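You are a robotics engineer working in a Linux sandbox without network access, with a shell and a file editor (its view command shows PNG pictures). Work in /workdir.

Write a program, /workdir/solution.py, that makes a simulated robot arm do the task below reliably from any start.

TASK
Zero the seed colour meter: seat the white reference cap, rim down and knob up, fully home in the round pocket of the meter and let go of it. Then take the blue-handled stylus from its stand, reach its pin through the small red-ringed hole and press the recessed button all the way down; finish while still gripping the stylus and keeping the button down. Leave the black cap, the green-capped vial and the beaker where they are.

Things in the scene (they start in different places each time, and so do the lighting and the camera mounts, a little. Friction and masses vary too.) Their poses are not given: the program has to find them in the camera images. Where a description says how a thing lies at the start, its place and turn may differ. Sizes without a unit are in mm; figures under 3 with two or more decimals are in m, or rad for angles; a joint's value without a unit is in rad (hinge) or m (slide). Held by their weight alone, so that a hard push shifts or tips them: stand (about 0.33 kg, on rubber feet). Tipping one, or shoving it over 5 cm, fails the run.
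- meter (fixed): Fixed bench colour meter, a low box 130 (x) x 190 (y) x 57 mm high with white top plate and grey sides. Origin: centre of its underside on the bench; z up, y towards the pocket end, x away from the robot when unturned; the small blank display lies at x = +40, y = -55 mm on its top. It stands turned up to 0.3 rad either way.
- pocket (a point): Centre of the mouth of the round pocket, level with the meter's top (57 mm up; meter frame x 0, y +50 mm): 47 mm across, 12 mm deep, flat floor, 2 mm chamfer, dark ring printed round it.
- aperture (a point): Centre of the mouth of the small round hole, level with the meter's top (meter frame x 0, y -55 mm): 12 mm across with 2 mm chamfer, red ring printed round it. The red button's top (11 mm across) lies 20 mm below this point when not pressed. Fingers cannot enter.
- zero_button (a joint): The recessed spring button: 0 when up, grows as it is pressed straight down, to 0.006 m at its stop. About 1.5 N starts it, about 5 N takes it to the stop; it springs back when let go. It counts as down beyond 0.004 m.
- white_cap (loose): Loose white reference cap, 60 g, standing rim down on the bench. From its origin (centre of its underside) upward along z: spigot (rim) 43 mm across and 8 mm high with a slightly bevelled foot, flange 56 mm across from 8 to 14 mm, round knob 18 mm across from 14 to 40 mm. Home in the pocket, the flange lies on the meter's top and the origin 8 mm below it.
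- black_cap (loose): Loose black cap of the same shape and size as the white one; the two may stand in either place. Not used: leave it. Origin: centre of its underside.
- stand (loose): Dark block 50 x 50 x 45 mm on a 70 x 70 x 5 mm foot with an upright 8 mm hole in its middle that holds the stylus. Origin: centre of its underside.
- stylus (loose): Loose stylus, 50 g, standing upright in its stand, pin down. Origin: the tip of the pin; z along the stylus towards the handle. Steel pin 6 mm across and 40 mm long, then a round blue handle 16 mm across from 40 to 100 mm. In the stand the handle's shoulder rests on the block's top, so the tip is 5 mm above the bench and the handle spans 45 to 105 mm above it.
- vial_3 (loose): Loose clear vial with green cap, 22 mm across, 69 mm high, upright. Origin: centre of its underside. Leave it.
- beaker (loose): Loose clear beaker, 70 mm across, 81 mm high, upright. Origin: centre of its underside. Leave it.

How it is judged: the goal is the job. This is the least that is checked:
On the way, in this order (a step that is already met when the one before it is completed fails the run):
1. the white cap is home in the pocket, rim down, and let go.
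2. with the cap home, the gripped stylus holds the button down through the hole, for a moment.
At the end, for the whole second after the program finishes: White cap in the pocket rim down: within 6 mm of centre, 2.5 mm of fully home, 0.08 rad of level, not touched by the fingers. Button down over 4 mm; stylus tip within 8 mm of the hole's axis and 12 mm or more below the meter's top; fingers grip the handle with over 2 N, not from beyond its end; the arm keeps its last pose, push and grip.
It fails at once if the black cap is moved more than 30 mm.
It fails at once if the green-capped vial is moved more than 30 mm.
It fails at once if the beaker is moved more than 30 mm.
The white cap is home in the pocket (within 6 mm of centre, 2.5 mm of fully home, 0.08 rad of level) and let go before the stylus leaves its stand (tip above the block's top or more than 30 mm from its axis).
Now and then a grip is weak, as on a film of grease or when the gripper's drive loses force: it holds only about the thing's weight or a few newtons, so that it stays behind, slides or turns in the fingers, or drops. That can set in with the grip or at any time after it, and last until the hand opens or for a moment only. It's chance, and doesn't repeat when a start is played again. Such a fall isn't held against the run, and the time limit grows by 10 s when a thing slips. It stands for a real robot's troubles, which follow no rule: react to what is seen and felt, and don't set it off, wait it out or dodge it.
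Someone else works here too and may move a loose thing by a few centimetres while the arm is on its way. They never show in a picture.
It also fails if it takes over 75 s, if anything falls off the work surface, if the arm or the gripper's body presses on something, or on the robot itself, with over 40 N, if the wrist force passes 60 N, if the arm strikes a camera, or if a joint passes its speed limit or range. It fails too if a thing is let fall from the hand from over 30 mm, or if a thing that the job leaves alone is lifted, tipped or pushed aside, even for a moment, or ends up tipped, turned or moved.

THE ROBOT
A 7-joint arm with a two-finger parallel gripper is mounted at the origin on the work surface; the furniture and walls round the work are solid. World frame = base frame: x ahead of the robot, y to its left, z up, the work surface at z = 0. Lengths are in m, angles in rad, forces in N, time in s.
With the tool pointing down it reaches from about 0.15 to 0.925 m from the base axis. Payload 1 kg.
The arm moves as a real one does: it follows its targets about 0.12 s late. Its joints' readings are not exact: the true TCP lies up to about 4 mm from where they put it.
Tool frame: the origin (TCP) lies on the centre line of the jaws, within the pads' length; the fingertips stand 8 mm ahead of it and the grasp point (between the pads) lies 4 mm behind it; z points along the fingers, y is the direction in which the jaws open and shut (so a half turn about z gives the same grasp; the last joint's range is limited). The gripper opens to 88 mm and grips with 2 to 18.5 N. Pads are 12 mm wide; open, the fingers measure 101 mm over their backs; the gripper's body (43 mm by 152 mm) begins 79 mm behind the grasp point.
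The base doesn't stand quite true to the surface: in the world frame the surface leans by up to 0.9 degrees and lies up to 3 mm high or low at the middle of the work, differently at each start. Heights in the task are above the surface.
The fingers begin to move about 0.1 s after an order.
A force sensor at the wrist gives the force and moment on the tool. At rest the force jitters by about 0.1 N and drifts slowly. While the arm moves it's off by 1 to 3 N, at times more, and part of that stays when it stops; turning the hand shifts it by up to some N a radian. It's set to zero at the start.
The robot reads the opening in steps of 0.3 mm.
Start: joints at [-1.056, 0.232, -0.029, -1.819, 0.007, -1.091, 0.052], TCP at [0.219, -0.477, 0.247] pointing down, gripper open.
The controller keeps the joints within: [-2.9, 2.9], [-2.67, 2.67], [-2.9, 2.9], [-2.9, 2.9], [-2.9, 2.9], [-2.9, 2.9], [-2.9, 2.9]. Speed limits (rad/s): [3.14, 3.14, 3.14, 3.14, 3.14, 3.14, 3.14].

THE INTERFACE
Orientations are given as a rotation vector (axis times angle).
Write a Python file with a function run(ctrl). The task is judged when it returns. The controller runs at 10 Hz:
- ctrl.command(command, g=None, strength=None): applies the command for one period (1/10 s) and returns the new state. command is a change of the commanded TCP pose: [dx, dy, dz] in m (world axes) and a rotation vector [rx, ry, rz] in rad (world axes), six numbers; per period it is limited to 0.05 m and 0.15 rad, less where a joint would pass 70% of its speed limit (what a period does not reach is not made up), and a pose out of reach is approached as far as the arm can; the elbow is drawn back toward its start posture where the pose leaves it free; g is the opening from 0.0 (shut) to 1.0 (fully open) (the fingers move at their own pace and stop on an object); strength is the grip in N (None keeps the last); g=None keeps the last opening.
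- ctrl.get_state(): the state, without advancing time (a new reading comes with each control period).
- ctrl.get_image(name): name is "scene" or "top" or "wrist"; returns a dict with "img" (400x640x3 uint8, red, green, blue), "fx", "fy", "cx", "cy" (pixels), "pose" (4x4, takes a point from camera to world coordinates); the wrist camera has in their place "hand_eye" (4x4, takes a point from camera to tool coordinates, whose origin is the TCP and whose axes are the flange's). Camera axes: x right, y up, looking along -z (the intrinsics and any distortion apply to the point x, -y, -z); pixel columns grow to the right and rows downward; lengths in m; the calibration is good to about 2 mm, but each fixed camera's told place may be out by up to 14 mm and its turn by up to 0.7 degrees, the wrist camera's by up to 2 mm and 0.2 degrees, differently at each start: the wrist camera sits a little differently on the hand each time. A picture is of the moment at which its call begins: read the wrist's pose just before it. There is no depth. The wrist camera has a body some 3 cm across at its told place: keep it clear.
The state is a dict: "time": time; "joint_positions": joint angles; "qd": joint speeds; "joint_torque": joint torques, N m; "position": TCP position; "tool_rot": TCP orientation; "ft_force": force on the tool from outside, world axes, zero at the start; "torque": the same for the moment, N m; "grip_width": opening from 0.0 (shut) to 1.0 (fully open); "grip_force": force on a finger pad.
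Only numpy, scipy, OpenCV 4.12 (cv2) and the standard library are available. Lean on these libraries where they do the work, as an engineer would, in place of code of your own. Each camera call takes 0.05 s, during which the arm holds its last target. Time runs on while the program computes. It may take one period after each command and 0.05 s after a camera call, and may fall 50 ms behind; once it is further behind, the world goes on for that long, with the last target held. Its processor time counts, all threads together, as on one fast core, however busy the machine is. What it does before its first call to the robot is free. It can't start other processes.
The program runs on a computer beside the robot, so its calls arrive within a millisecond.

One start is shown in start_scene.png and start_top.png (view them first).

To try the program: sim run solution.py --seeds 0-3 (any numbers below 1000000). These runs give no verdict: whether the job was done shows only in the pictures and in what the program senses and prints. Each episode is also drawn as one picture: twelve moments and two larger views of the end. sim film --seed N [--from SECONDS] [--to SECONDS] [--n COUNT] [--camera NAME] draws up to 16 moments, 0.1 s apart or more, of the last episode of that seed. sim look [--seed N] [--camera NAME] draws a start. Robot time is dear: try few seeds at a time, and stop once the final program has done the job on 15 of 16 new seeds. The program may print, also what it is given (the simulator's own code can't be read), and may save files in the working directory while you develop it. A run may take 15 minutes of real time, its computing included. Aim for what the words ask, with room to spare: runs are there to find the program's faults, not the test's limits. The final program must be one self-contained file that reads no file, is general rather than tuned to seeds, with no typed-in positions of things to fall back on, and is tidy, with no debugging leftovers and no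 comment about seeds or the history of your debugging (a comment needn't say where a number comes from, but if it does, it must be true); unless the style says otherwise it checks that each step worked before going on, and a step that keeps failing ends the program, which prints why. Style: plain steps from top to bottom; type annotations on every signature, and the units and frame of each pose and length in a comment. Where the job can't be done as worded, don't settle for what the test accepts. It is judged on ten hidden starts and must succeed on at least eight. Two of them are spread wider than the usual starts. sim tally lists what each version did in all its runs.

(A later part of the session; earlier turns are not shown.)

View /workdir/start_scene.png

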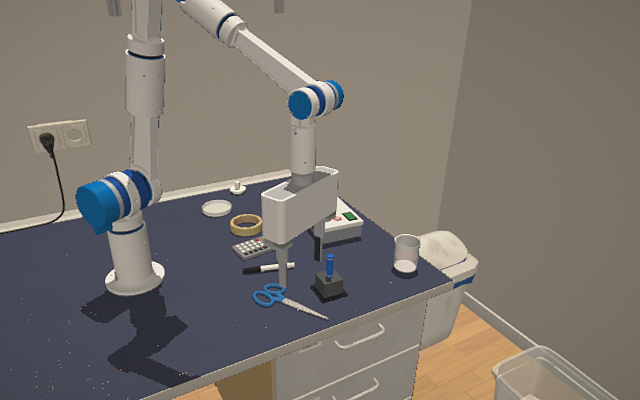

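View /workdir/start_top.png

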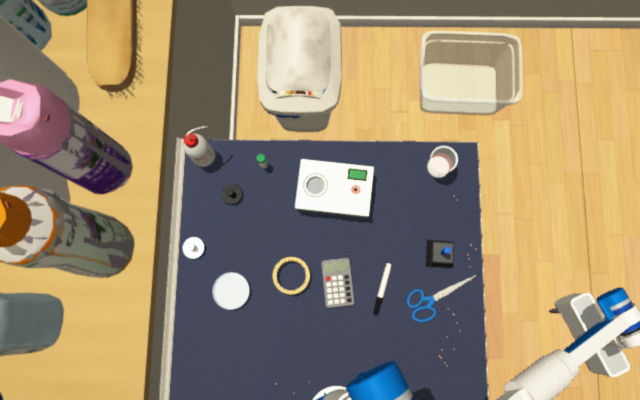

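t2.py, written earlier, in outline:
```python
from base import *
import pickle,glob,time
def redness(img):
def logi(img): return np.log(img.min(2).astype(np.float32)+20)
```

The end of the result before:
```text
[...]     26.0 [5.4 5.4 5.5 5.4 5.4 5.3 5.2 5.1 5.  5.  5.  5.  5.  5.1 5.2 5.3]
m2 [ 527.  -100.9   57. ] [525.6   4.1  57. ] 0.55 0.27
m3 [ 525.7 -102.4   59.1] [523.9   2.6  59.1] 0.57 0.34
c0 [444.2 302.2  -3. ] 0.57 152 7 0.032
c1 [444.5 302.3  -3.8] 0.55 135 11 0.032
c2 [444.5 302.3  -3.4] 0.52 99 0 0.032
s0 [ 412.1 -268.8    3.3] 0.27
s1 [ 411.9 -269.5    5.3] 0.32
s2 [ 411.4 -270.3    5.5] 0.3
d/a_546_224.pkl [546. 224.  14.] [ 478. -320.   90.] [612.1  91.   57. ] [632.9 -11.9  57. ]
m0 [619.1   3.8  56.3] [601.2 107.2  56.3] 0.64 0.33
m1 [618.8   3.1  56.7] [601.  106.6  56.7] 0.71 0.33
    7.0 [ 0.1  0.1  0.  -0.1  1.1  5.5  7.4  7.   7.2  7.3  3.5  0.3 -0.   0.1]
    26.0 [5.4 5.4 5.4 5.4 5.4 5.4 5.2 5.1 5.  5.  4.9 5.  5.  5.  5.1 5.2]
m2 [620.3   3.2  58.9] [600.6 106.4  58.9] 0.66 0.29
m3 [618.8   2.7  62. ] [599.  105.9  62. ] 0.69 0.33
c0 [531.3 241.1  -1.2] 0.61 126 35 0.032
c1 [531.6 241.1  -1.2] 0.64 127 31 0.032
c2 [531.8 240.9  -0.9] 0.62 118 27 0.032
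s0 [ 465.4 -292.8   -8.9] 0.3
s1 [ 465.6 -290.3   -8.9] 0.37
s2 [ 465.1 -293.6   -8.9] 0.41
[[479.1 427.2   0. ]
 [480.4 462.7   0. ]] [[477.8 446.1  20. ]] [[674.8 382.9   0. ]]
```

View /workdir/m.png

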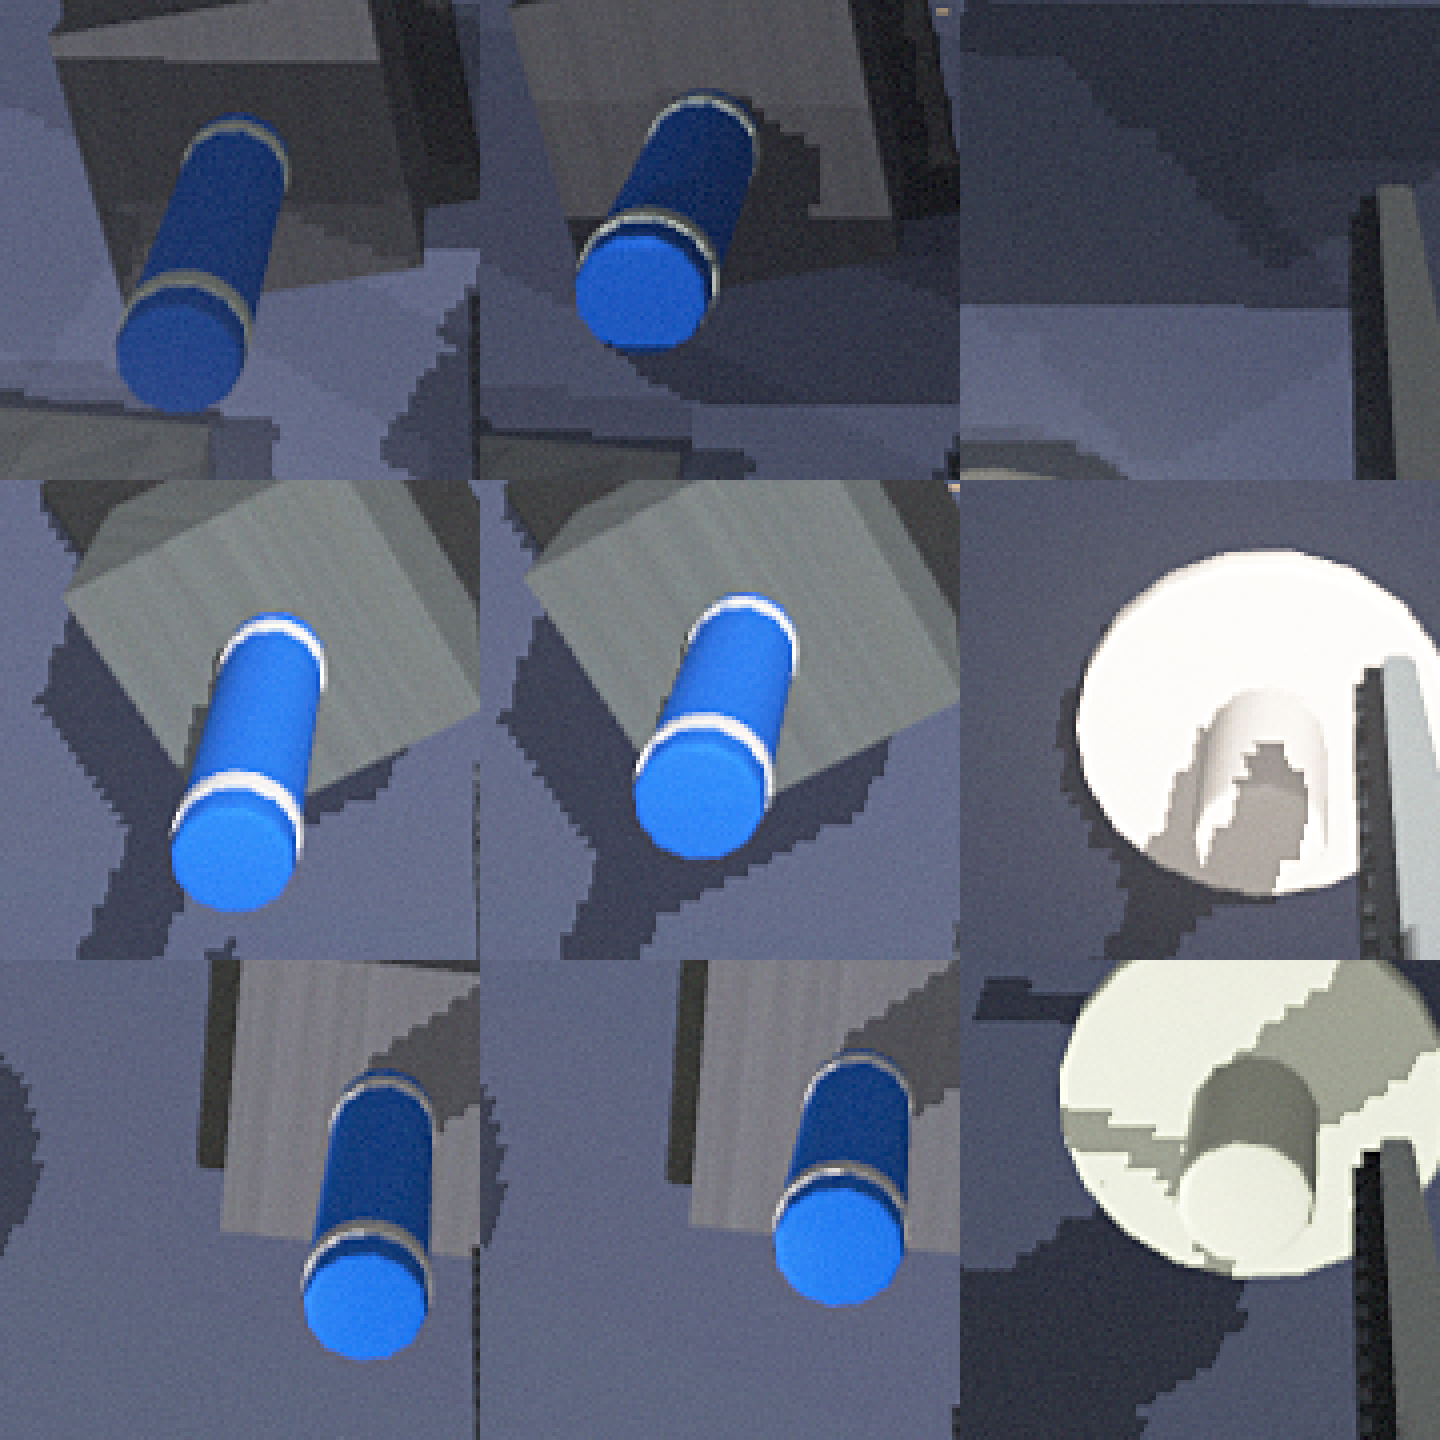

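```bash
cd /workdir; cat > t3.py <<'E'
from t2 import *
for f in sorted(glob.glob('d/a_*')):
    D,L=pickle.load(open(f,'rb'));V={k:View(**x[0]) for k,x in D.items()}
    met=top_meter(V['top'])
    R=Rotation.from_euler('z',met[3]);pk=met[0]+R.apply([0,.05,0]);ap=met[0]+R.apply([0,-.055,0])
    for k in ('m0','m1','m3'):
        v=V[k];a,sa=fit(v,redness(v.img),[(.012,0,0,1),(.0092,0,0,-1)],ap,.025,0)
        for r0,r1 in ((.0295,.0315),(.030,.032),(.0305,.0325),(.031,.033)):
            p,sp=fit(v,logi(v.img),[(r1,0,0,-1),(r0,0,0,1)],pk+a-ap,.012,.009)
            e=v.pose[:3,3];p0=v.on_plane(v.project(p),.057);q=.105/np.linalg.norm(a-p0)
            print(k,r0,p*1e3,(e+(a-e)*q)*1e3,(e+(p0-e)*q)*1e3,round(sa,2),round(sp,2))
        an=np.linspace(0,6.28,90);o=np.stack([np.cos(an),np.sin(an),0*an],1);rr=np.arange(28,35,.5)
        print('   ',rr[0],sample(logi(v.img),v.project(e+(p0-e)*q+rr[:,None,None]*1e-3*o)).mean(1))
print(np.array([s['ft_force'] for s in L]).T)
E
python3 t3.py
```

```text
m0 0.0295 [530.3 -60.6  66.5] [ 519.9 -163.5   63.3] [530.7 -59.1  63.3] 0.51 0.59
m0 0.03 [530.9 -58.4  61.8] [ 519.9 -163.5   63.2] [530.7 -59.1  63.2] 0.51 0.59
m0 0.0305 [531.5 -56.2  57.5] [ 519.8 -163.5   63.5] [530.7 -59.1  63.5] 0.51 0.58
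m0 0.031 [532.2 -54.   52.8] [ 519.9 -163.5   63.4] [530.7 -59.1  63.4] 0.51 0.58
    28.0 [5.4 5.4 5.3 5.  4.8 4.6 4.6 4.7 5.  5.3 5.4 5.4 5.4 5.4]
m1 0.0295 [529.8 -60.5  65.5] [ 519.5 -163.8   63.1] [530.3 -59.3  63.1] 0.57 0.63
m1 0.03 [530.4 -59.   62.2] [ 519.5 -163.8   63. ] [530.3 -59.3  63. ] 0.57 0.63
m1 0.0305 [531.1 -57.2  58.4] [ 519.5 -163.8   62.9] [530.3 -59.4  62.9] 0.57 0.62
m1 0.031 [531.7 -55.6  55.2] [ 519.5 -163.8   63.1] [530.2 -59.3  63.1] 0.57 0.61
    28.0 [5.2 5.2 5.1 4.9 4.6 4.5 4.5 4.5 4.8 5.1 5.2 5.3 5.3 5.3]
m3 0.0295 [530.3 -61.   65.5] [ 520.  -163.9   63.1] [530.8 -59.5  63.1] 0.55 0.52
m3 0.03 [530.9 -59.   62.2] [ 520.  -163.9   63. ] [530.8 -59.4  63. ] 0.55 0.52
m3 0.0305 [531.5 -56.7  58.8] [ 519.9 -163.9   63.2] [530.7 -59.5  63.2] 0.55 0.51
m3 0.031 [532.2 -54.6  55.2] [ 520.  -163.9   63.1] [530.7 -59.4  63.1] 0.55 0.51
    28.0 [5.1 5.1 5.  4.8 4.6 4.5 4.5 4.6 4.8 5.  5.1 5.1 5.1 5.1]
m0 0.0295 [525.    1.3  64.2] [ 525.5 -102.1   60.8] [525.3   2.9  60.8] 0.54 0.64
m0 0.03 [525.3   3.6  59.5] [ 525.4 -102.2   61.2] [525.2   2.8  61.2] 0.54 0.64
m0 0.0305 [525.8   5.6  55.2] [ 525.4 -102.1   61.1] [525.2   2.9  61.1] 0.54 0.63
m0 0.031 [526.2   7.7  50.6] [ 525.5 -102.1   60.8] [525.2   2.9  60.8] 0.54 0.63
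    28.0 [5.5 5.5 5.5 5.3 5.  4.7 4.7 4.8 5.2 5.4 5.5 5.5 5.5 5.5]
m1 0.0295 [524.4   1.4  63. ] [ 524.9 -102.5   60.7] [524.7   2.5  60.7] 0.6 0.7
m1 0.03 [524.8   2.9  59.7] [ 524.9 -102.5   60.6] [524.7   2.5  60.6] 0.6 0.69
m1 0.0305 [525.2   4.6  56.2] [ 524.9 -102.5   60.8] [524.7   2.5  60.8] 0.6 0.68
m1 0.031 [525.7   6.4  52.4] [ 524.9 -102.5   60.7] [524.7   2.5  60.7] 0.6 0.68
    28.0 [5.4 5.5 5.4 5.1 4.7 4.6 4.6 4.7 5.1 5.4 5.5 5.5 5.4 5.4]
m3 0.0295 [525.   1.  63.] [ 525.6 -102.4   60.4] [525.3   2.6  60.4] 0.59 0.57
m3 0.03 [525.3   3.2  59.2] [ 525.6 -102.4   60.3] [525.2   2.6  60.3] 0.59 0.56
m3 0.0305 [525.8   5.3  55.8] [ 525.6 -102.4   60.3] [525.2   2.6  60.3] 0.59 0.55
m3 0.031 [526.2   7.4  52.4] [ 525.6 -102.4   60.2] [525.2   2.6  60.2] 0.59 0.55
    28.0 [5.3 5.3 5.3 5.1 4.8 4.7 4.7 4.7 5.  5.2 5.3 5.3 5.3 5.3]
m0 0.0295 [600.5 105.1  63.8] [618.8   3.4  60.1] [600.5 106.8  60.1] 0.65 0.66
m0 0.03 [600.5 107.2  59.2] [618.8   3.4  60.1] [600.5 106.8  60.1] 0.65 0.66
m0 0.0305 [600.5 109.4  54.4] [618.9   3.4  60. ] [600.4 106.8  60. ] 0.65 0.65
m0 0.031 [600.6 111.5  50.2] [618.8   3.4  60.3] [600.5 106.8  60.3] 0.65 0.64
    28.0 [5.5 5.5 5.4 5.2 4.9 4.6 4.6 4.7 5.1 5.4 5.5 5.5 5.5 5.5]
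m1 0.0295 [600.1 105.3  62.5] [618.4   3.1  60. ] [600.1 106.5  60. ] 0.73 0.72
m1 0.03 [600.2 106.8  59.2] [618.4   3.1  59.9] [600.2 106.6  59.9] 0.73 0.71
m1 0.0305 [600.2 108.4  55.8] [618.4   3.1  59.8] [600.2 106.5  59.8] 0.73 0.7
m1 0.031 [600.2 110.2  52.2] [618.4   3.1  60. ] [600.1 106.5  60. ] 0.73 0.7
    28.0 [5.4 5.5 5.4 5.2 4.8 4.6 4.6 4.6 5.  5.4 5.5 5.5 5.4 5.4]
m3 0.0295 [600.7 104.7  63. ] [618.9   3.1  59.9] [600.7 106.6  59.9] 0.71 0.63
m3 0.03 [600.7 106.7  59.5] [618.9   3.1  59.9] [600.7 106.6  59.9] 0.71 0.63
m3 0.0305 [600.7 109.   55.8] [618.9   3.2  59.8] [600.7 106.6  59.8] 0.71 0.62
m3 0.031 [600.7 111.1  52.2] [618.9   3.2  59.7] [600.6 106.6  59.7] 0.71 0.61
    28.0 [5.3 5.3 5.2 5.  4.7 4.5 4.5 4.5 4.8 5.1 5.2 5.2 5.2 5.2]
[[-0.1 -0.6  0.3  1.5  0.9  0.2  1.1 -0.4  1.4  0.4  0.9  0.   0.2  0.1  0.2  0.   0.2  0.  -0.5  0.9 -0.4  0.1 -0.1  0.  -0.1 -0.1 -0.3  0.1 -0.6  0.3  0.5  0.  -0.1  0.2  0.2  0.   0.4 -0.3 -0.4
  -0.4 -0.2 -0.8  0.2 -0.1  0.2  0.3  1.   0.5 -0.2  0.3 -0.2 -0.2  0.2 -0.  -0.1  0.3 -0.6  1.1  0.9 -0.   0.4 -0.1 -0.1 -0.1 -0.3  0.5 -0.3 -0.4  0.   0.1  0.  -0.2  0.1  0.3  0.3 -0.7  0.2 -0.4
  -0.4 -0.1 -0.1  0.1 -0.1  0.1  0.5  0.9  0.1 -0.2  0.5  0.3  0.2  0.4 -0.   0.2  0.6  1.1  0.9 -0.2 -0.3  0.3  0.2 -0.   0.2  0.1  0.8  0.1  0.3 -0.4  0.1 -0.  -0.  -0.1]
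 [-0.2 -0.  -0.1  0.   1.2 -2.6 -0.6 -0.6  0.1  0.6  0.4  0.1 -0.7 -0.3 -0.2 -0.2 -0.1 -0.7 -1.1  0.3  0.2 -0.2 -0.4 -0.3 -0.2 -0.2 -0.3 -0.6 -0.1  0.2 -0.2 -0.1 -0.4 -0.2 -0.3 -0.3 -0.4 -0.6 -1.1
  -0.4  0.6 -0.6 -1.  -2.  -2.2  0.1 -1.  -1.   0.1  0.1  0.1 -0.1 -0.2 -0.3 -0.2 -0.6 -0.3  0.2  0.3 -0.4  0.2 -0.2 -0.1 -0.1  0.6  1.1  0.4 -1.  -0.8 -0.5 -0.3 -0.3 -0.1 -0.7 -1.2 -0.3  0.6  0.3
   0.  -0.5 -0.2 -0.4 -0.4 -1.4 -2.  -1.3 -0.3  0.6  0.6  0.4 -0.1 -0.1 -0.4 -0.2 -0.2 -0.1 -0.8 -1.  -0.5 -0.2 -0.2 -0.  -0.4 -0.1  0.4 -1.1 -0.3 -0.6 -0.  -0.1 -0.2 -0.3]
 [-0.1  0.2  0.2  0.6  0.2 -0.1 -0.7  0.2  0.4 -0.4  0.9  0.1 -0.4 -0.  -0.2  0.2  0.1  0.6  0.8  0.4 -0.3 -0.2 -0.1  0.1  0.  -0.1  0.1 -0.1  0.4 -0.3 -0.1 -0.  -0.   0.  -0.1 -0.2  0.4  0.5  0.
   1.2 -0.9 -0.4  0.6  0.3 -0.9 -0.4 -0.4  1.2 -0.2 -0.1  0.1 -0.1  0.1  0.1 -0.1  0.2  1.7  0.7  0.1 -0.6  0.   0.1  0.   0.2 -0.2 -0.3  0.6 -0.7  0.3 -0.1  0.   0.1 -0.2  0.1  1.6  0.8  0.1 -0.3
  -0.2  0.   0.2 -0.1 -0.7 -1.1 -0.5 -0.4 -0.7  1.2  1.7  0.5  0.1  0.3  0.   0.1  0.2  0.2 -0.2 -0.9 -0.7 -0.4 -0.2 -0.1  0.1  0.5  1.1  0.3 -0.7 -0.9 -0.2 -0.1 -0.   0.1]]
```

```bash
cd /workdir; (cat base.py; sed -n '2,/^if __name__/p' t2.py | head -n -1) > p2.py; cat >> p2.py <<'E'
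DOWN=Rotation.from_matrix([[0,-1,0],[-1,0,0],[0,0,-1]])
LEAN=Rotation.from_euler('x',.15)*DOWN
UP=np.array([0,0,1.])
def run(ctrl):
    D={};L=[]
    def view(n,key):
        s=ctrl.get_state();im=ctrl.get_image(n)
        T=np.eye(4);T[:3,:3]=Rotation.from_rotvec(s['tool_rot']).as_matrix();T[:3,3]=s['position']
        D[key]=dict(img=im['img'],focal=np.array([im['fx'],im['fy']]),centre=np.array([im['cx'],im['cy']]),pose=T@im['hand_eye'] if n=='wrist' else im['pose']),s
        return View(**D[key][0])
    pos=lambda:ctrl.get_state()['position'].copy()
    def wait(n,g=None,show=False):
        for k in range(n):
            s=ctrl.command(np.zeros(6),g,18.5)
            if show: print('  w',round(s['grip_width']*88,1),round(s['grip_force'],1),s['ft_force'],s['position']*1e3)
    def go(p,R,g=None,speed=.25):
        s=ctrl.get_state();d=p-s['position'];r=(R*Rotation.from_rotvec(s['tool_rot']).inv()).as_rotvec()
        n=int(max(4,np.linalg.norm(d)/speed*10,np.linalg.norm(r)/.07))
        for k in np.diff((1-np.cos(np.linspace(0,np.pi,n+1)))/2): ctrl.command(np.r_[d*k,r*k],g)
        wait(3);s=ctrl.get_state();print(' go',round(s['time'],1),(pos()-p)*1e3,s['ft_force'],round(s['grip_width']*88,1),round(s['grip_force'],1))
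    def press(zmin,F):
        f0=ctrl.get_state()['ft_force']
        for k in range(40):
            s=ctrl.command([0,0,-.001,0,0,0]);print('  p',k,s['position']*1e3,s['ft_force']-f0,round(s['grip_force'],1))
            if s['ft_force'][2]-f0[2]>F or s['position'][2]<zmin:break
        wait(5,show=True)
    v=view('top','top');cap,sty,met=top_cap(v)[0],top_stylus(v)[0],top_meter(v)
    R=Rotation.from_euler('z',met[3]);pk=met[0]+R.apply([0,.05,0]);ap=met[0]+R.apply([0,-.055,0])
    go(met[0]+[0,.055,.1],DOWN,1)
    v=view('wrist','m');a,sa=fit(v,redness(v.img),[(.012,0,0,1),(.0092,0,0,-1)],ap,.035,0)
    p,sp=fit(v,logi(v.img),[(.032,0,0,-1),(.03,0,0,1)],pk+a-ap,.012,.009)
    e=v.pose[:3,3];p=v.on_plane(v.project(p),.057);q=.105/np.linalg.norm(a-p);ap,pk=e+(a-e)*q,e+(p-e)*q
    print('meter',ap*1e3,pk*1e3,sa,sp)
    for i,off in enumerate(([0,-.06,.14],[0,0,.065])):
        go(cap+off,LEAN,1 if i==0 else .6)
        v=view('wrist',f'c{i}');g=grid(cap*[1,1,0]+.014*UP,[.1,.1],STEP);c,s,s2=best(spot(sample(whiteness(v.img),v.project(g)),(.012,.025),(.031,.037),STEP),g)
        cap,sc=fit(v,logi(v.img),CAP,c-.014*UP,.005,.009);print('cap',cap*1e3,sc,s)
    go(cap+.027*UP,LEAN,.45,.08)
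    def inhand(key,guess):
        v=view('wrist',key);c,sc=fit(v,logi(v.img),CAP,guess,.005,.005);print(key,c*1e3,(c-pos())*1e3,sc);return c-pos()
    inhand('c2',cap);wait(6,0,True);off=inhand('c3',cap)
    go(pos()+.085*UP,LEAN);off=inhand('c4',pos()+off)
    go(pk+.028*UP-off,LEAN);inhand('c5',pos()+off)
    go(pk+.005*UP-off,LEAN);press(pk[2]-off[2]-.016,5);print('seat z expected',(pk[2]-off[2]-.008)*1e3)
    wait(5,.6,True);go(pk+[0,.03,.08],DOWN,1);inhand('c6',pk-.008*UP)
    sty=sty*[1,1,0]+(pk[2]-.052)*UP
    for i,off in enumerate(([0,.08,.14],[0,0,.125])):
        go(sty+off,DOWN,.5);v=view('wrist',f's{i}')
        g=grid(sty+.09*UP,[.08,.08],STEP);c,s,s2=best(spot(sample(np.clip(blueness(v.img)-.3,0,.2),v.project(g)),(0,.007),(.022,.034),STEP),g)
        sty,sc=fit(v,blueness(v.img).clip(.2,.5),[(.008,.1,-1,1),(.008,.04,1,1)],c-.09*UP,.02,0);print('sty',sty*1e3,sc,s,s2)
    go(sty+.064*UP,DOWN,speed=.1);view('wrist','s2');wait(6,0,True);view('wrist','s3');off=sty-pos()
    go(pos()+.09*UP,DOWN,speed=.12);view('wrist','s4')
    go(ap+.038*UP-off,DOWN);go(ap+.005*UP-off,DOWN);view('wrist','s5')
    press(ap[2]-off[2]-.034,7);view('wrist','s6');print('stop z expected',(ap[2]-off[2]-.026)*1e3)
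    pickle.dump((D,L),open(f'd/b_{int(met[0][0]*1000)}.pkl','wb'))
    I=[v[0]['img'][100:,130:450,::-1] for n,v in D.items() if n!='top']
    cv2.imwrite('m.png',np.vstack([np.hstack(I[k:k+5]) for k in range(0,15,5)]))
E
sim run p2.py --seeds 16
```

View /workdir/m.png

```text
seed 16: ran (25.13 s, 0.33 s of it while the program computed)
  peaks (forces smoothed over 0.04 s; joint_speed as a share of its limit): {'wrist_N': 9.58, 'joint_speed': 0.39}; upsets: ['white_cap was moved 20 mm at 3.7 s']
  printed:
     go 2.5 [-0.5 -0.3  0.3] [-0.4  0.2 -0.1] 88.1 0.0
    meter [ 519.4 -163.7   63.1] [530.2 -59.2  63.1] 0.5570609987872341 0.628305730153831
     go 4.5 [ 0.  -0.3 -0.1] [-0.2 -0.3  0.1] 88.1 0.0
    cap [468.2 383.6   0. ] 0.5172350414788236 123.94608
     go 5.3 [-0.1 -0.1  0. ] [-0.4  0.2 -0.3] 52.9 0.0
    cap [467.  382.8  -0.5] 0.5508319743436813 70.94134
     go 6.0 [-0.5  0.3 -0.4] [-0.3  0.  -0.2] 39.6 0.0
    c2 [467.2 382.6   0.3] [  0.9  -0.5 -25.9] 0.4893131667167092
      w 39.6 0.0 [-0.5  0.1 -0.2] [466.2 383.   26.1]
      w 27.9 0.0 [-0.4  0.3  0.1] [466.4 383.1  26.4]
      w 17.6 18.5 [-0.4  0.1  0.2] [466.8 383.3  26.5]
      w 17.6 18.5 [-0.5 -0.1  0.5] [466.8 383.4  26.5]
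      w 17.6 18.5 [-0.5 -0.1  0.7] [466.9 383.4  26.5]
      w 17.6 18.5 [-0.5 -0.1  0.8] [466.9 383.5  26.5]
    c3 [466.9 383.1  -0.1] [  0.   -0.4 -26.6] 0.5303679648553924
     go 7.4 [-0.5 -0.4 -1.2] [-0.2 -0.  -0.8] 17.6 18.5
    c4 [466.4 382.7  83.7] [  0.1  -0.3 -26.7] 0.4689443898721815
     go 9.5 [0.1 0.  1.2] [-0.2  0.  -0.5] 17.6 18.5
    c5 [530.1 -59.5  92.7] [ -0.1  -0.9 -26.3] 0.4276090167761163
     go 10.2 [ 0.5  0.1 -0.3] [-0.5  0.1 -0.6] 17.6 18.5
      p 0 [530.5 -58.8  94.3] [0.2 0.  0.1] 18.5
      p 1 [530.6 -58.8  94. ] [0.1 0.3 0.1] 18.5
      p 2 [530.6 -58.8  93.1] [0.2 0.1 0.1] 18.5
      p 3 [530.5 -58.8  92. ] [ 0.  -0.   0.1] 18.5
      p 4 [530.4 -58.8  90.9] [0.2 0.1 0. ] 18.5
      p 5 [530.4 -58.8  89.8] [ 0.2 -0.1  0.3] 18.5
      p 6 [530.4 -58.8  88.8] [0.1 0.3 0.4] 18.5
      p 7 [530.4 -58.8  87.7] [0.  0.1 0.1] 18.5
      p 8 [530.4 -58.8  86.7] [0.1 0.1 0.1] 18.5
      p 9 [530.4 -58.8  85.7] [0.  0.2 0.2] 18.5
      p 10 [530.4 -58.8  84.7] [ 0.4  0.4 -0.2] 18.5
      p 11 [530.4 -58.8  83.7] [ 0.3  0.1 -0.2] 18.5
      p 12 [530.4 -58.8  82.7] [0.4 0.2 0.1] 18.5
      p 13 [530.4 -58.8  81.7] [ 0.1 -0.1  0. ] 18.5
      p 14 [530.4 -58.8  80.7] [ 0.3 -0.2 -0.1] 18.5
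      p 15 [530.4 -58.8  79.7] [ 0.3 -0.1  0.1] 18.5
      p 16 [530.4 -58.8  78.7] [0.2 0.3 0.2] 18.5
      p 17 [530.4 -58.8  78.1] [-1.2  0.4  5.9] 18.5
      w 17.6 18.5 [-2.1  0.5  7.2] [530.8 -58.9  78.1]
      w 17.6 18.5 [-2.4  0.6  8. ] [531.  -58.9  78.1]
      w 17.6 18.5 [-2.5  0.7  8.6] [531.  -58.9  78.1]
      w 17.6 18.5 [-2.5  0.5  8.6] [531.1 -58.9  78.1]
      w 17.6 18.5 [-2.6  0.6  9. ] [531.1 -58.9  78.1]
    seat z expected 81.74635480867003
      w 17.6 18.5 [-2.8  0.6  9.4] [531.2 -58.9  78.1]
      w 28.9 0.0 [-0.2 -0.2 -0.1] [530.8 -58.9  76.8]
      w 46.6 0.0 [-0.3  0.1 -0. ] [530.3 -58.8  76.3]
      w 51.9 0.0 [-0.   0.2 -0.1] [530.4 -58.8  76.3]
      w 52.5 0.0 [-0.1 -0.   0. ] [530.4 -58.8  76.3]
     go 13.7 [-0.9  0.  -1.2] [-0.2 -0.1  0.2] 88.1 0.0
    c6 [528.3 -61.5  60.3] [ -1.  -32.  -81.7] 0.5344836208703757
     go 14.9 [ 0.7 -0.2  1.5] [-0.2 -0.   0.1] 43.9 0.0
    sty [ 442.  -273.5   11.1] 0.3042919475616034 0.20000006 4.952382e-18
     go 15.6 [-0.4  0.6 -0.3] [-0.3  0.1  0.2] 43.9 0.0
    sty [ 442.8 -273.8   11.1] 0.27460237965516227 0.15590176 4.6259294e-18
     go 16.6 [ 0.4 -0.6  0.2] [-0.3 -0.1  0.1] 43.9 0.0
      w 43.9 0.0 [-0.4 -0.  -0.2] [ 443.  -274.3   75. ]
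      w 32.6 0.0 [-0.3 -0.2  0.3] [ 442.9 -274.3   74.9]
      w 15.6 18.8 [-0.6  0.   0.3] [ 442.9 -274.3   74.7]
      w 15.6 18.5 [-0.4  0.  -0.5] [ 442.8 -274.2   74.7]
      w 15.6 18.5 [-0.4  0.1 -0.5] [ 442.7 -274.2   74.8]
      w 15.6 18.5 [-0.1 -0.1 -0.4] [ 442.8 -274.3   75. ]
     go 18.3 [-0.5 -0.  -0.3] [-0.2 -0.1 -0.5] 15.6 18.5
     go 19.1 [ 0.3 -0.1  0.8] [-0.4  0.1 -0.4] 15.6 18.5
     go 19.8 [ 0.2 -0.3 -0.4] [-0.3  0.  -0.7] 15.6 18.5
      p 0 [ 519.8 -164.4  131.7] [ 0.   0.1 -0.2] 18.5
      p 1 [ 519.9 -164.5  131.3] [ 0.1  0.1 -0.3] 18.5
      p 2 [ 519.7 -164.4  130.2] [ 0.   0.2 -0.2] 18.5
      p 3 [ 519.6 -164.4  129. ] [-0.   0.1 -0.3] 18.5
      p 4 [ 519.6 -164.4  127.9] [-0.2  0.1 -0.2] 18.5
      p 5 [ 519.6 -164.4  126.9] [-0.  -0.  -0.3] 18.5
      p 6 [ 519.6 -164.4  125.9] [ 0.1 -0.2 -0. ] 18.5
      p 7 [ 519.6 -164.4  124.9] [-0.1 -0.2 -0.2] 18.5
      p 8 [ 519.6 -164.4  123.9] [ 0.   0.2 -0.2] 18.5
      p 9 [ 519.6 -164.4  122.9] [-0.  -0.1 -0.4] 18.5
      p 10 [ 519.6 -164.4  121.9] [-0.1 -0.3 -0.3] 18.5
      p 11 [ 519.6 -164.4  120.9] [-0.2  0.3 -0.3] 18.5
      p 12 [ 519.6 -164.4  119.9] [-0.4  0.4 -0.2] 18.5
      p 13 [ 519.6 -164.4  118.9] [-0.3  0.2 -0.2] 18.5
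      p 14 [ 519.6 -164.4  117.9] [-0.4 -0.4 -0.2] 18.5
      p 15 [ 519.6 -164.4  116.9] [-0.4  0.1 -0.3] 18.5
      p 16 [ 519.6 -164.4  115.9] [-0.2  0.3 -0.3] 18.5
      p 17 [ 519.6 -164.4  114.9] [-0.1  0.2 -0.1] 18.5
      p 18 [ 519.6 -164.4  113.9] [ 0.2  0.1 -0. ] 18.5
      p 19 [ 519.6 -164.4  112.9] [-0.4  0.6 -0.1] 18.5
      p 20 [ 519.6 -164.4  111.9] [-0.6  0.1 -0.4] 18.5
      p 21 [ 519.6 -164.4  110.9] [-0.3 -0.  -0.2] 18.5
      p 22 [ 519.6 -164.4  109.9] [-0.3  0.3  0.1] 18.5
      p 23 [ 519.6 -164.4  108.9] [-0.3  0.3 -0.1] 18.5
      p 24 [ 519.6 -164.4  107.9] [-0.5 -0.1 -0.4] 18.5
      p 25 [ 519.6 -164.4  106.9] [-0.4 -0.3 -0.2] 18.5
      p 26 [ 519.6 -164.4  105.9] [-0.3 -0.  -0.4] 18.5
      p 27 [ 519.7 -164.5  105.2] [-0.7  0.2  1.5] 18.5
      p 28 [ 519.7 -164.5  104.3] [-0.5  0.5  2. ] 18.5
      p 29 [ 519.7 -164.6  103.3] [-0.6  0.4  2.4] 18.5
      p 30 [ 519.8 -164.6  102.3] [-0.9  0.5  3.2] 18.5
      p 31 [ 519.8 -164.6  101.3] [-1.1  0.4  3.5] 18.5
      p 32 [ 519.8 -164.6  100.3] [-1.   0.2  4.2] 18.5
      p 33 [ 519.8 -164.6   99.4] [-1.3  0.3  7.4] 18.5
      w 15.6 18.5 [-1.9  0.4  9.2] [ 520.  -164.9   99.2]
      w 15.6 18.5 [-2.3  0.8  9.4] [ 520.  -164.9   99.2]
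      w 15.6 18.5 [-2.2  0.6  9.2] [ 520.  -164.9   99.2]
      w 15.6 18.5 [-2.1  0.6  9.2] [ 520.  -164.9   99.2]
      w 15.6 18.5 [-2.1  0.7  9.1] [ 520.1 -164.9   99.2]
    stop z expected 101.09945792950678
seed 16 drawn, picture: /workdir/pics/film_5_16.png
1 run
```

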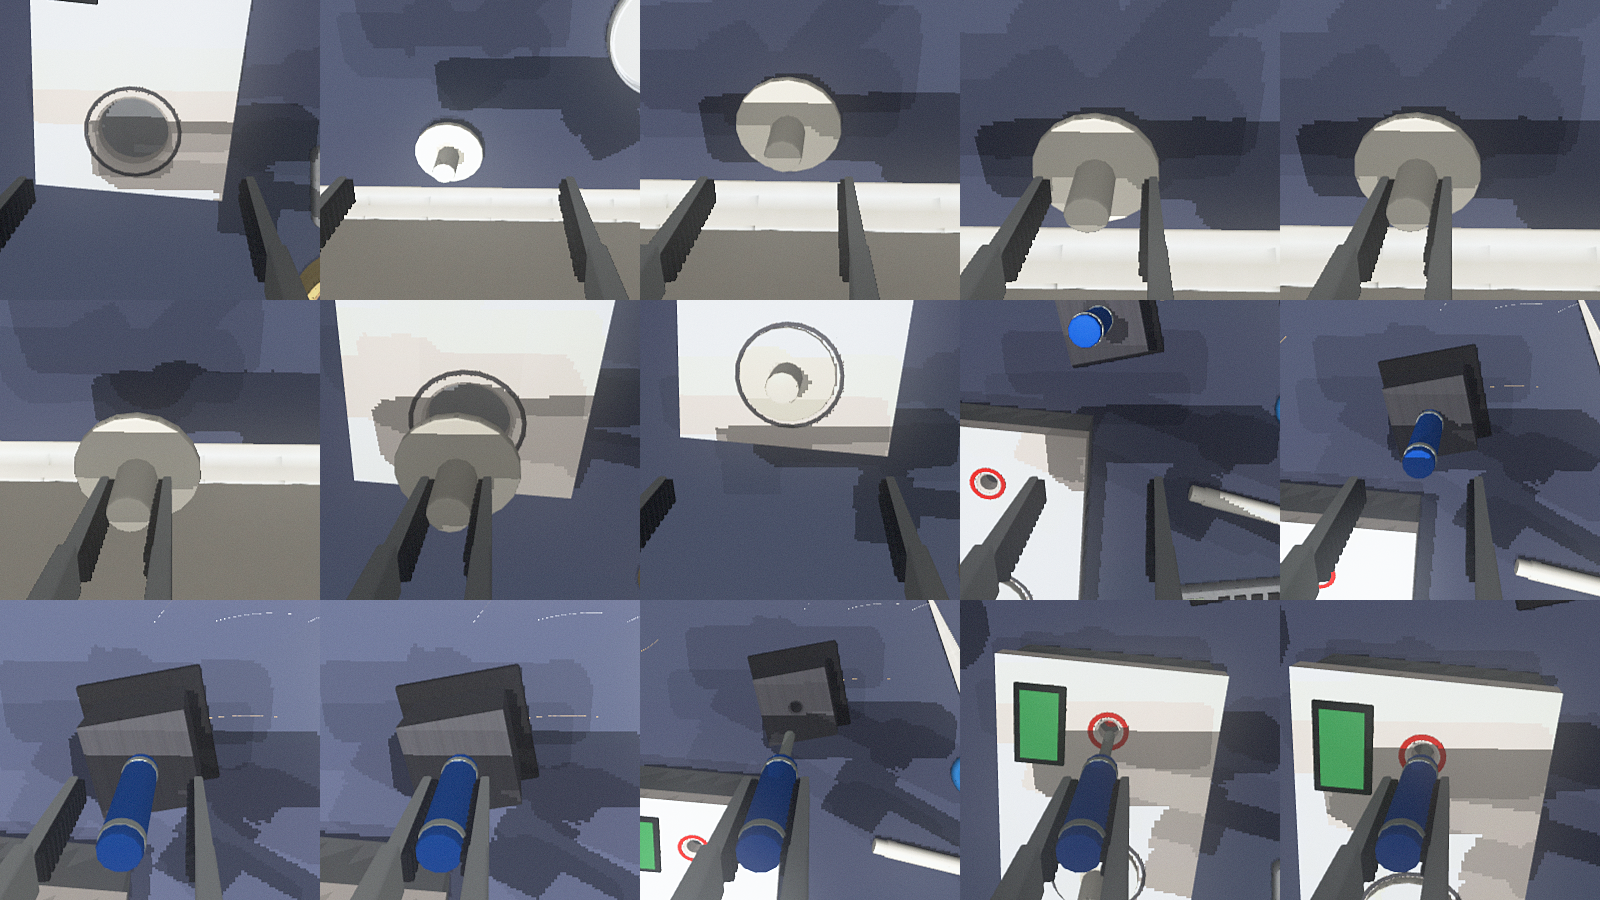

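```bash
cd /workdir; python3 - <<'E'
s=open('p2.py').read()
s=s.replace("    D={};L=[]\n","""    D={};L=[]
    raw=ctrl
    class C:
        get_state=staticmethod(raw.get_state);get_image=staticmethod(raw.get_image)
        @staticmethod
        def command(*a):
            s=raw.command(*a);L.append(dict(s))
            if s['grip_width']<.22: L[-1]['img']=raw.get_image('wrist')['img'][150:,170:370].copy()
            return s
    ctrl=C
""")
s=s.replace("if show: print","if 0: print").replace(";print('  p',k",";0 and print('  p',k").replace(";print(' go'",";0 and print(' go'").replace("        wait(5,show=True)\n","        wait(3);print('pressed',pos()*1e3,ctrl.get_state()['ft_force']-f0)\n")
s=s.replace("f'd/b_{int(met[0][0]*1000)}.pkl','wb'))","fn:=f'd/b_{int(time.time()*1000)%10**8}.pkl','wb'));print(fn)")
open('p3.py','w').write(s)
E
sim run p3.py --seeds 20-25
```

```text
seed 20: ran (30.72 s, 0.38 s of it while the program computed)
  peaks (forces smoothed over 0.04 s; joint_speed as a share of its limit): {'wrist_N': 11.03, 'joint_speed': 0.4}; upsets: ['white_cap was moved 26 mm at 3.3 s']
  printed:
    meter [ 524.8 -102.3   60.7] [524.7   2.7  60.7] 0.5787579402384748 0.6752834525220405
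    cap [445.5 303.6  -3.4] 0.5224797787175336 149.67863
    cap [444.2 302.   -3.8] 0.6255283144189963 153.9648
    c2 [444.6 302.1  -3.8] [  1.4  -0.1 -26.1] 0.5192614866680114
    c3 [443.6 302.4  -3.8] [ -0.3  -0.2 -26.3] 0.5618101394000776
    c4 [443.2 301.8  75.1] [ -0.4  -0.7 -32.4] 0.5848382502921473
    c5 [524.6   2.4  88.6] [ -0.4  -0.4 -32.6] 0.44489832684103015
    pressed [526.3   4.1  80.9] [-2.7  0.4 11.1]
    seat z expected 85.00947638322818
    c6 [522.9  -0.   58.2] [ -1.1 -32.4 -81.6] 0.5706812391239774
    sty [ 410.1 -271.4    8.7] 0.29933380216272126 0.20000006 0.115664914
    sty [ 411.1 -271.5    8.7] 0.31519771081622033 0.17346326 0.1188311
    pressed [ 525.2 -103.4   97.1] [-2.   0.8  9.9]
    stop z expected 98.74500338810645
    d/b_17245955.pkl
seed 21: ran (30.76 s, 0.31 s of it while the program computed)
  peaks (forces smoothed over 0.04 s; joint_speed as a share of its limit): {'wrist_N': 10.2, 'joint_speed': 0.36}
  printed:
    meter [ 604.3 -141.1   59.8] [630.9 -39.6  59.8] 0.6589023766885288 0.7288688850717583
    cap [438.6 256.7  -0.4] 0.5531942548886533 108.02759
    cap [438.7 255.8  -0.5] 0.6988787026644273 153.19682
    c2 [439.  255.9  -0.3] [  0.9  -0.1 -26.1] 0.6088390835452837
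    c3 [438.2 256.1  -0. ] [ -0.4  -0.2 -26.1] 0.6611311028963376
    c4 [438.  255.8  84.9] [ -0.5  -0.4 -25.9] 0.6258997779063685
    c5 [631.3 -38.9  87.5] [ -0.3  -0.1 -26.3] 0.5161667126471524
    pressed [632.8 -39.7  74.5] [-1.9  0.2 10.8]
    seat z expected 77.69087744686031
    c6 [629.6 -42.3  57.2] [  2.4 -32.2 -78.9] 0.5928203176286838
    sty [ 490.3 -220.     7.8] 0.42092022967577397 0.20000006 3.7007436e-18
    sty [ 491.7 -219.4    7.8] 0.3156100515659607 0.16646467 0.00010557432
    pressed [ 605.5 -140.9   94.5] [-1.4  0.8  8.4]
    stop z expected 97.36461140481991
    d/b_17246604.pkl
seed 22: ran (32.53 s, 0.23 s of it while the program computed)
  peaks (forces smoothed over 0.04 s; joint_speed as a share of its limit): {'wrist_N': 9.45, 'joint_speed': 0.37}
  printed:
    meter [631.5  29.6  55.7] [622.8 134.2  55.7] 0.6325489641344205 0.748623052309059
    cap [431.6 324.5  -4.5] 0.6004809263845728 151.85715
    cap [430.9 323.7  -4.4] 0.6349649817962121 136.15393
    c2 [431.1 323.8  -4.4] [  1.   -0.1 -26.2] 0.5805716480132622
    c3 [430.2 324.3  -4.5] [ -0.5   0.1 -26.7] 0.6234383602655373
    c4 [429.8 324.2  79.8] [ -0.7   0.1 -27. ] 0.5045262114184841
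    c5 [622.8 134.4  84.4] [ -0.6  -0.1 -26.7] 0.5153491982759545
    pressed [624.5 134.   70.9] [-2.8  0.7  9.7]
    seat z expected 74.706859005989
    c6 [621.  131.4  53.6] [  1.8 -32.8 -78.5] 0.5963565797617297
    sty [ 474.6 -267.1    3.7] 0.3696483780475337 0.17544417 3.8628445e-18
    sty [ 475.  -266.9    3.7] 0.31584704376479367 0.16905965 7.401487e-18
    pressed [632.3  28.5  90.4] [-1.4  0.1  9.2]
    stop z expected 93.77686514066114
    d/b_17261851.pkl
seed 23: ran (30.02 s, 0.33 s of it while the program computed)
  peaks (forces smoothed over 0.04 s; joint_speed as a share of its limit): {'wrist_N': 12.14, 'joint_speed': 0.38}; upsets: ['white_cap was moved 27 mm at 2.0 s']
  printed:
    meter [ 520.9 -128.7   63.7] [546.3 -26.9  63.7] 0.6741090565111716 0.7414617678082515
    cap [511.2 184.9   1.2] 0.5676259256650875 123.60276
    cap [509.5 183.7   1.3] 0.669419463292615 133.51517
    c2 [509.9 183.7   1.3] [  1.   -0.5 -26.1] 0.5712282643494164
    c3 [508.8 183.7   1.6] [ -0.5  -0.6 -26.1] 0.6279383029390738
    c4 [508.7 183.8  85.9] [ -0.5  -0.5 -26.6] 0.5917101724690345
    c5 [546.5 -26.4  92. ] [ -0.4  -0.2 -26.5] 0.5258267160149543
    pressed [547.7 -26.6  78.6] [-3.2  0.3 12.1]
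    seat z expected 82.29812250011973
    c6 [544.5 -29.1  60.7] [ -1.  -31.8 -82. ] 0.6321588864152154
    sty [ 416.8 -307.6   11.7] 0.29963973791741794 0.20000006 0.14154097
    sty [ 417.8 -307.8   11.7] 0.30761029317001615 0.17568749 0.13721922
    pressed [ 521.4 -130.2   99.7] [-2.8  0.5 12.4]
    stop z expected 101.82584879623899
    d/b_17251521.pkl
seed 24: ran (25.41 s, 0.31 s of it while the program computed)
  peaks (forces smoothed over 0.04 s; joint_speed as a share of its limit): {'wrist_N': 30.58, 'joint_speed': 0.41}; upsets: ['white_cap was moved 35 mm at 3.0 s']
  printed:
    meter [ 485.  -135.2   57.9] [485.9 -30.2  57.9] 0.33371837156743545 0.7719954371429212
    cap [577.7 182.    1.2] 0.5601702538766433 132.05865
    cap [577.5 181.5   1.3] 0.6004103112996076 117.27565
    c2 [577.8 182.    0.4] [  1.3   0.3 -27.1] 0.5274644941381736
    c3 [578.7 181.9   0.6] [  1.3   0.  -27.4] 0.5876342053435666
    c4 [578.5 182.2  84.6] [  1.3   0.4 -28. ] 0.5106043495082069
    c5 [486.2 -30.6  86.4] [  1.5   0.6 -27.9] 0.4837420309560464
    pressed [485.1 -30.2  73.5] [-2.2  0.3 10.5]
    seat z expected 77.94549917654187
    c6 [485.  -33.1  57.7] [ -7.  -32.7 -78.7] 0.6148259726881238
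    sty [ 423.6 -316.8    5.9] 0.2534057768298811 0.19978409 0.10149799
    sty [ 425.2 -320.7    5.9] 0.2282341335604034 0.18130931 0.09056718
    pressed [ 485.5 -136.9  124. ] [-1.4  0.1  9.9]
    stop z expected 96.58493452976016
    d/b_17293157.pkl
seed 25: ran (29.32 s, 0.33 s of it while the program computed)
  peaks (forces smoothed over 0.04 s; joint_speed as a share of its limit): {'wrist_N': 11.89, 'joint_speed': 0.39}
  printed:
    meter [ 548.3 -128.5   59.6] [557.7 -23.9  59.6] 0.7065403763607613 0.7487038020441299
    cap [548.  130.7  -1.5] 0.5891360312244703 130.83818
    cap [546.7 130.   -1.1] 0.6056850088657578 125.96607
    c2 [546.8 130.1  -1.1] [  0.7  -0.4 -25.8] 0.5391163527472617
    c3 [547.4 130.2  -1.1] [  0.9  -0.4 -26. ] 0.5814890671690178
    c4 [547.3 130.3  83.3] [  0.9  -0.3 -26.5] 0.579548864881834
    c5 [557.8 -23.3  87.5] [  1.    0.3 -26.9] 0.5132493658207693
    pressed [557.6 -23.8  74.5] [-2.8  0.1 11.9]
    seat z expected 78.11795810037866
    c6 [555.9 -26.3  57.3] [  1.2 -32.2 -79.5] 0.5976542900385982
    sty [ 417.  -254.     7.6] 0.3554841286848692 0.20000006 0.12320767
    sty [ 417.6 -253.8    7.6] 0.3130370641512841 0.16935782 0.16118418
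    pressed [ 548.9 -129.5   94.4] [-2.8  1.2 11.8]
    stop z expected 97.46173421004879
    d/b_17303869.pkl
seed 20 drawn, picture: /workdir/pics/film_11_20.png
seed 21 drawn, picture: /workdir/pics/film_11_21.png
seed 22 drawn, picture: /workdir/pics/film_11_22.png
seed 23 drawn, picture: /workdir/pics/film_11_23.png
seed 24 drawn, picture: /workdir/pics/film_11_24.png
seed 25 drawn, picture: /workdir/pics/film_11_25.png
6 run
```

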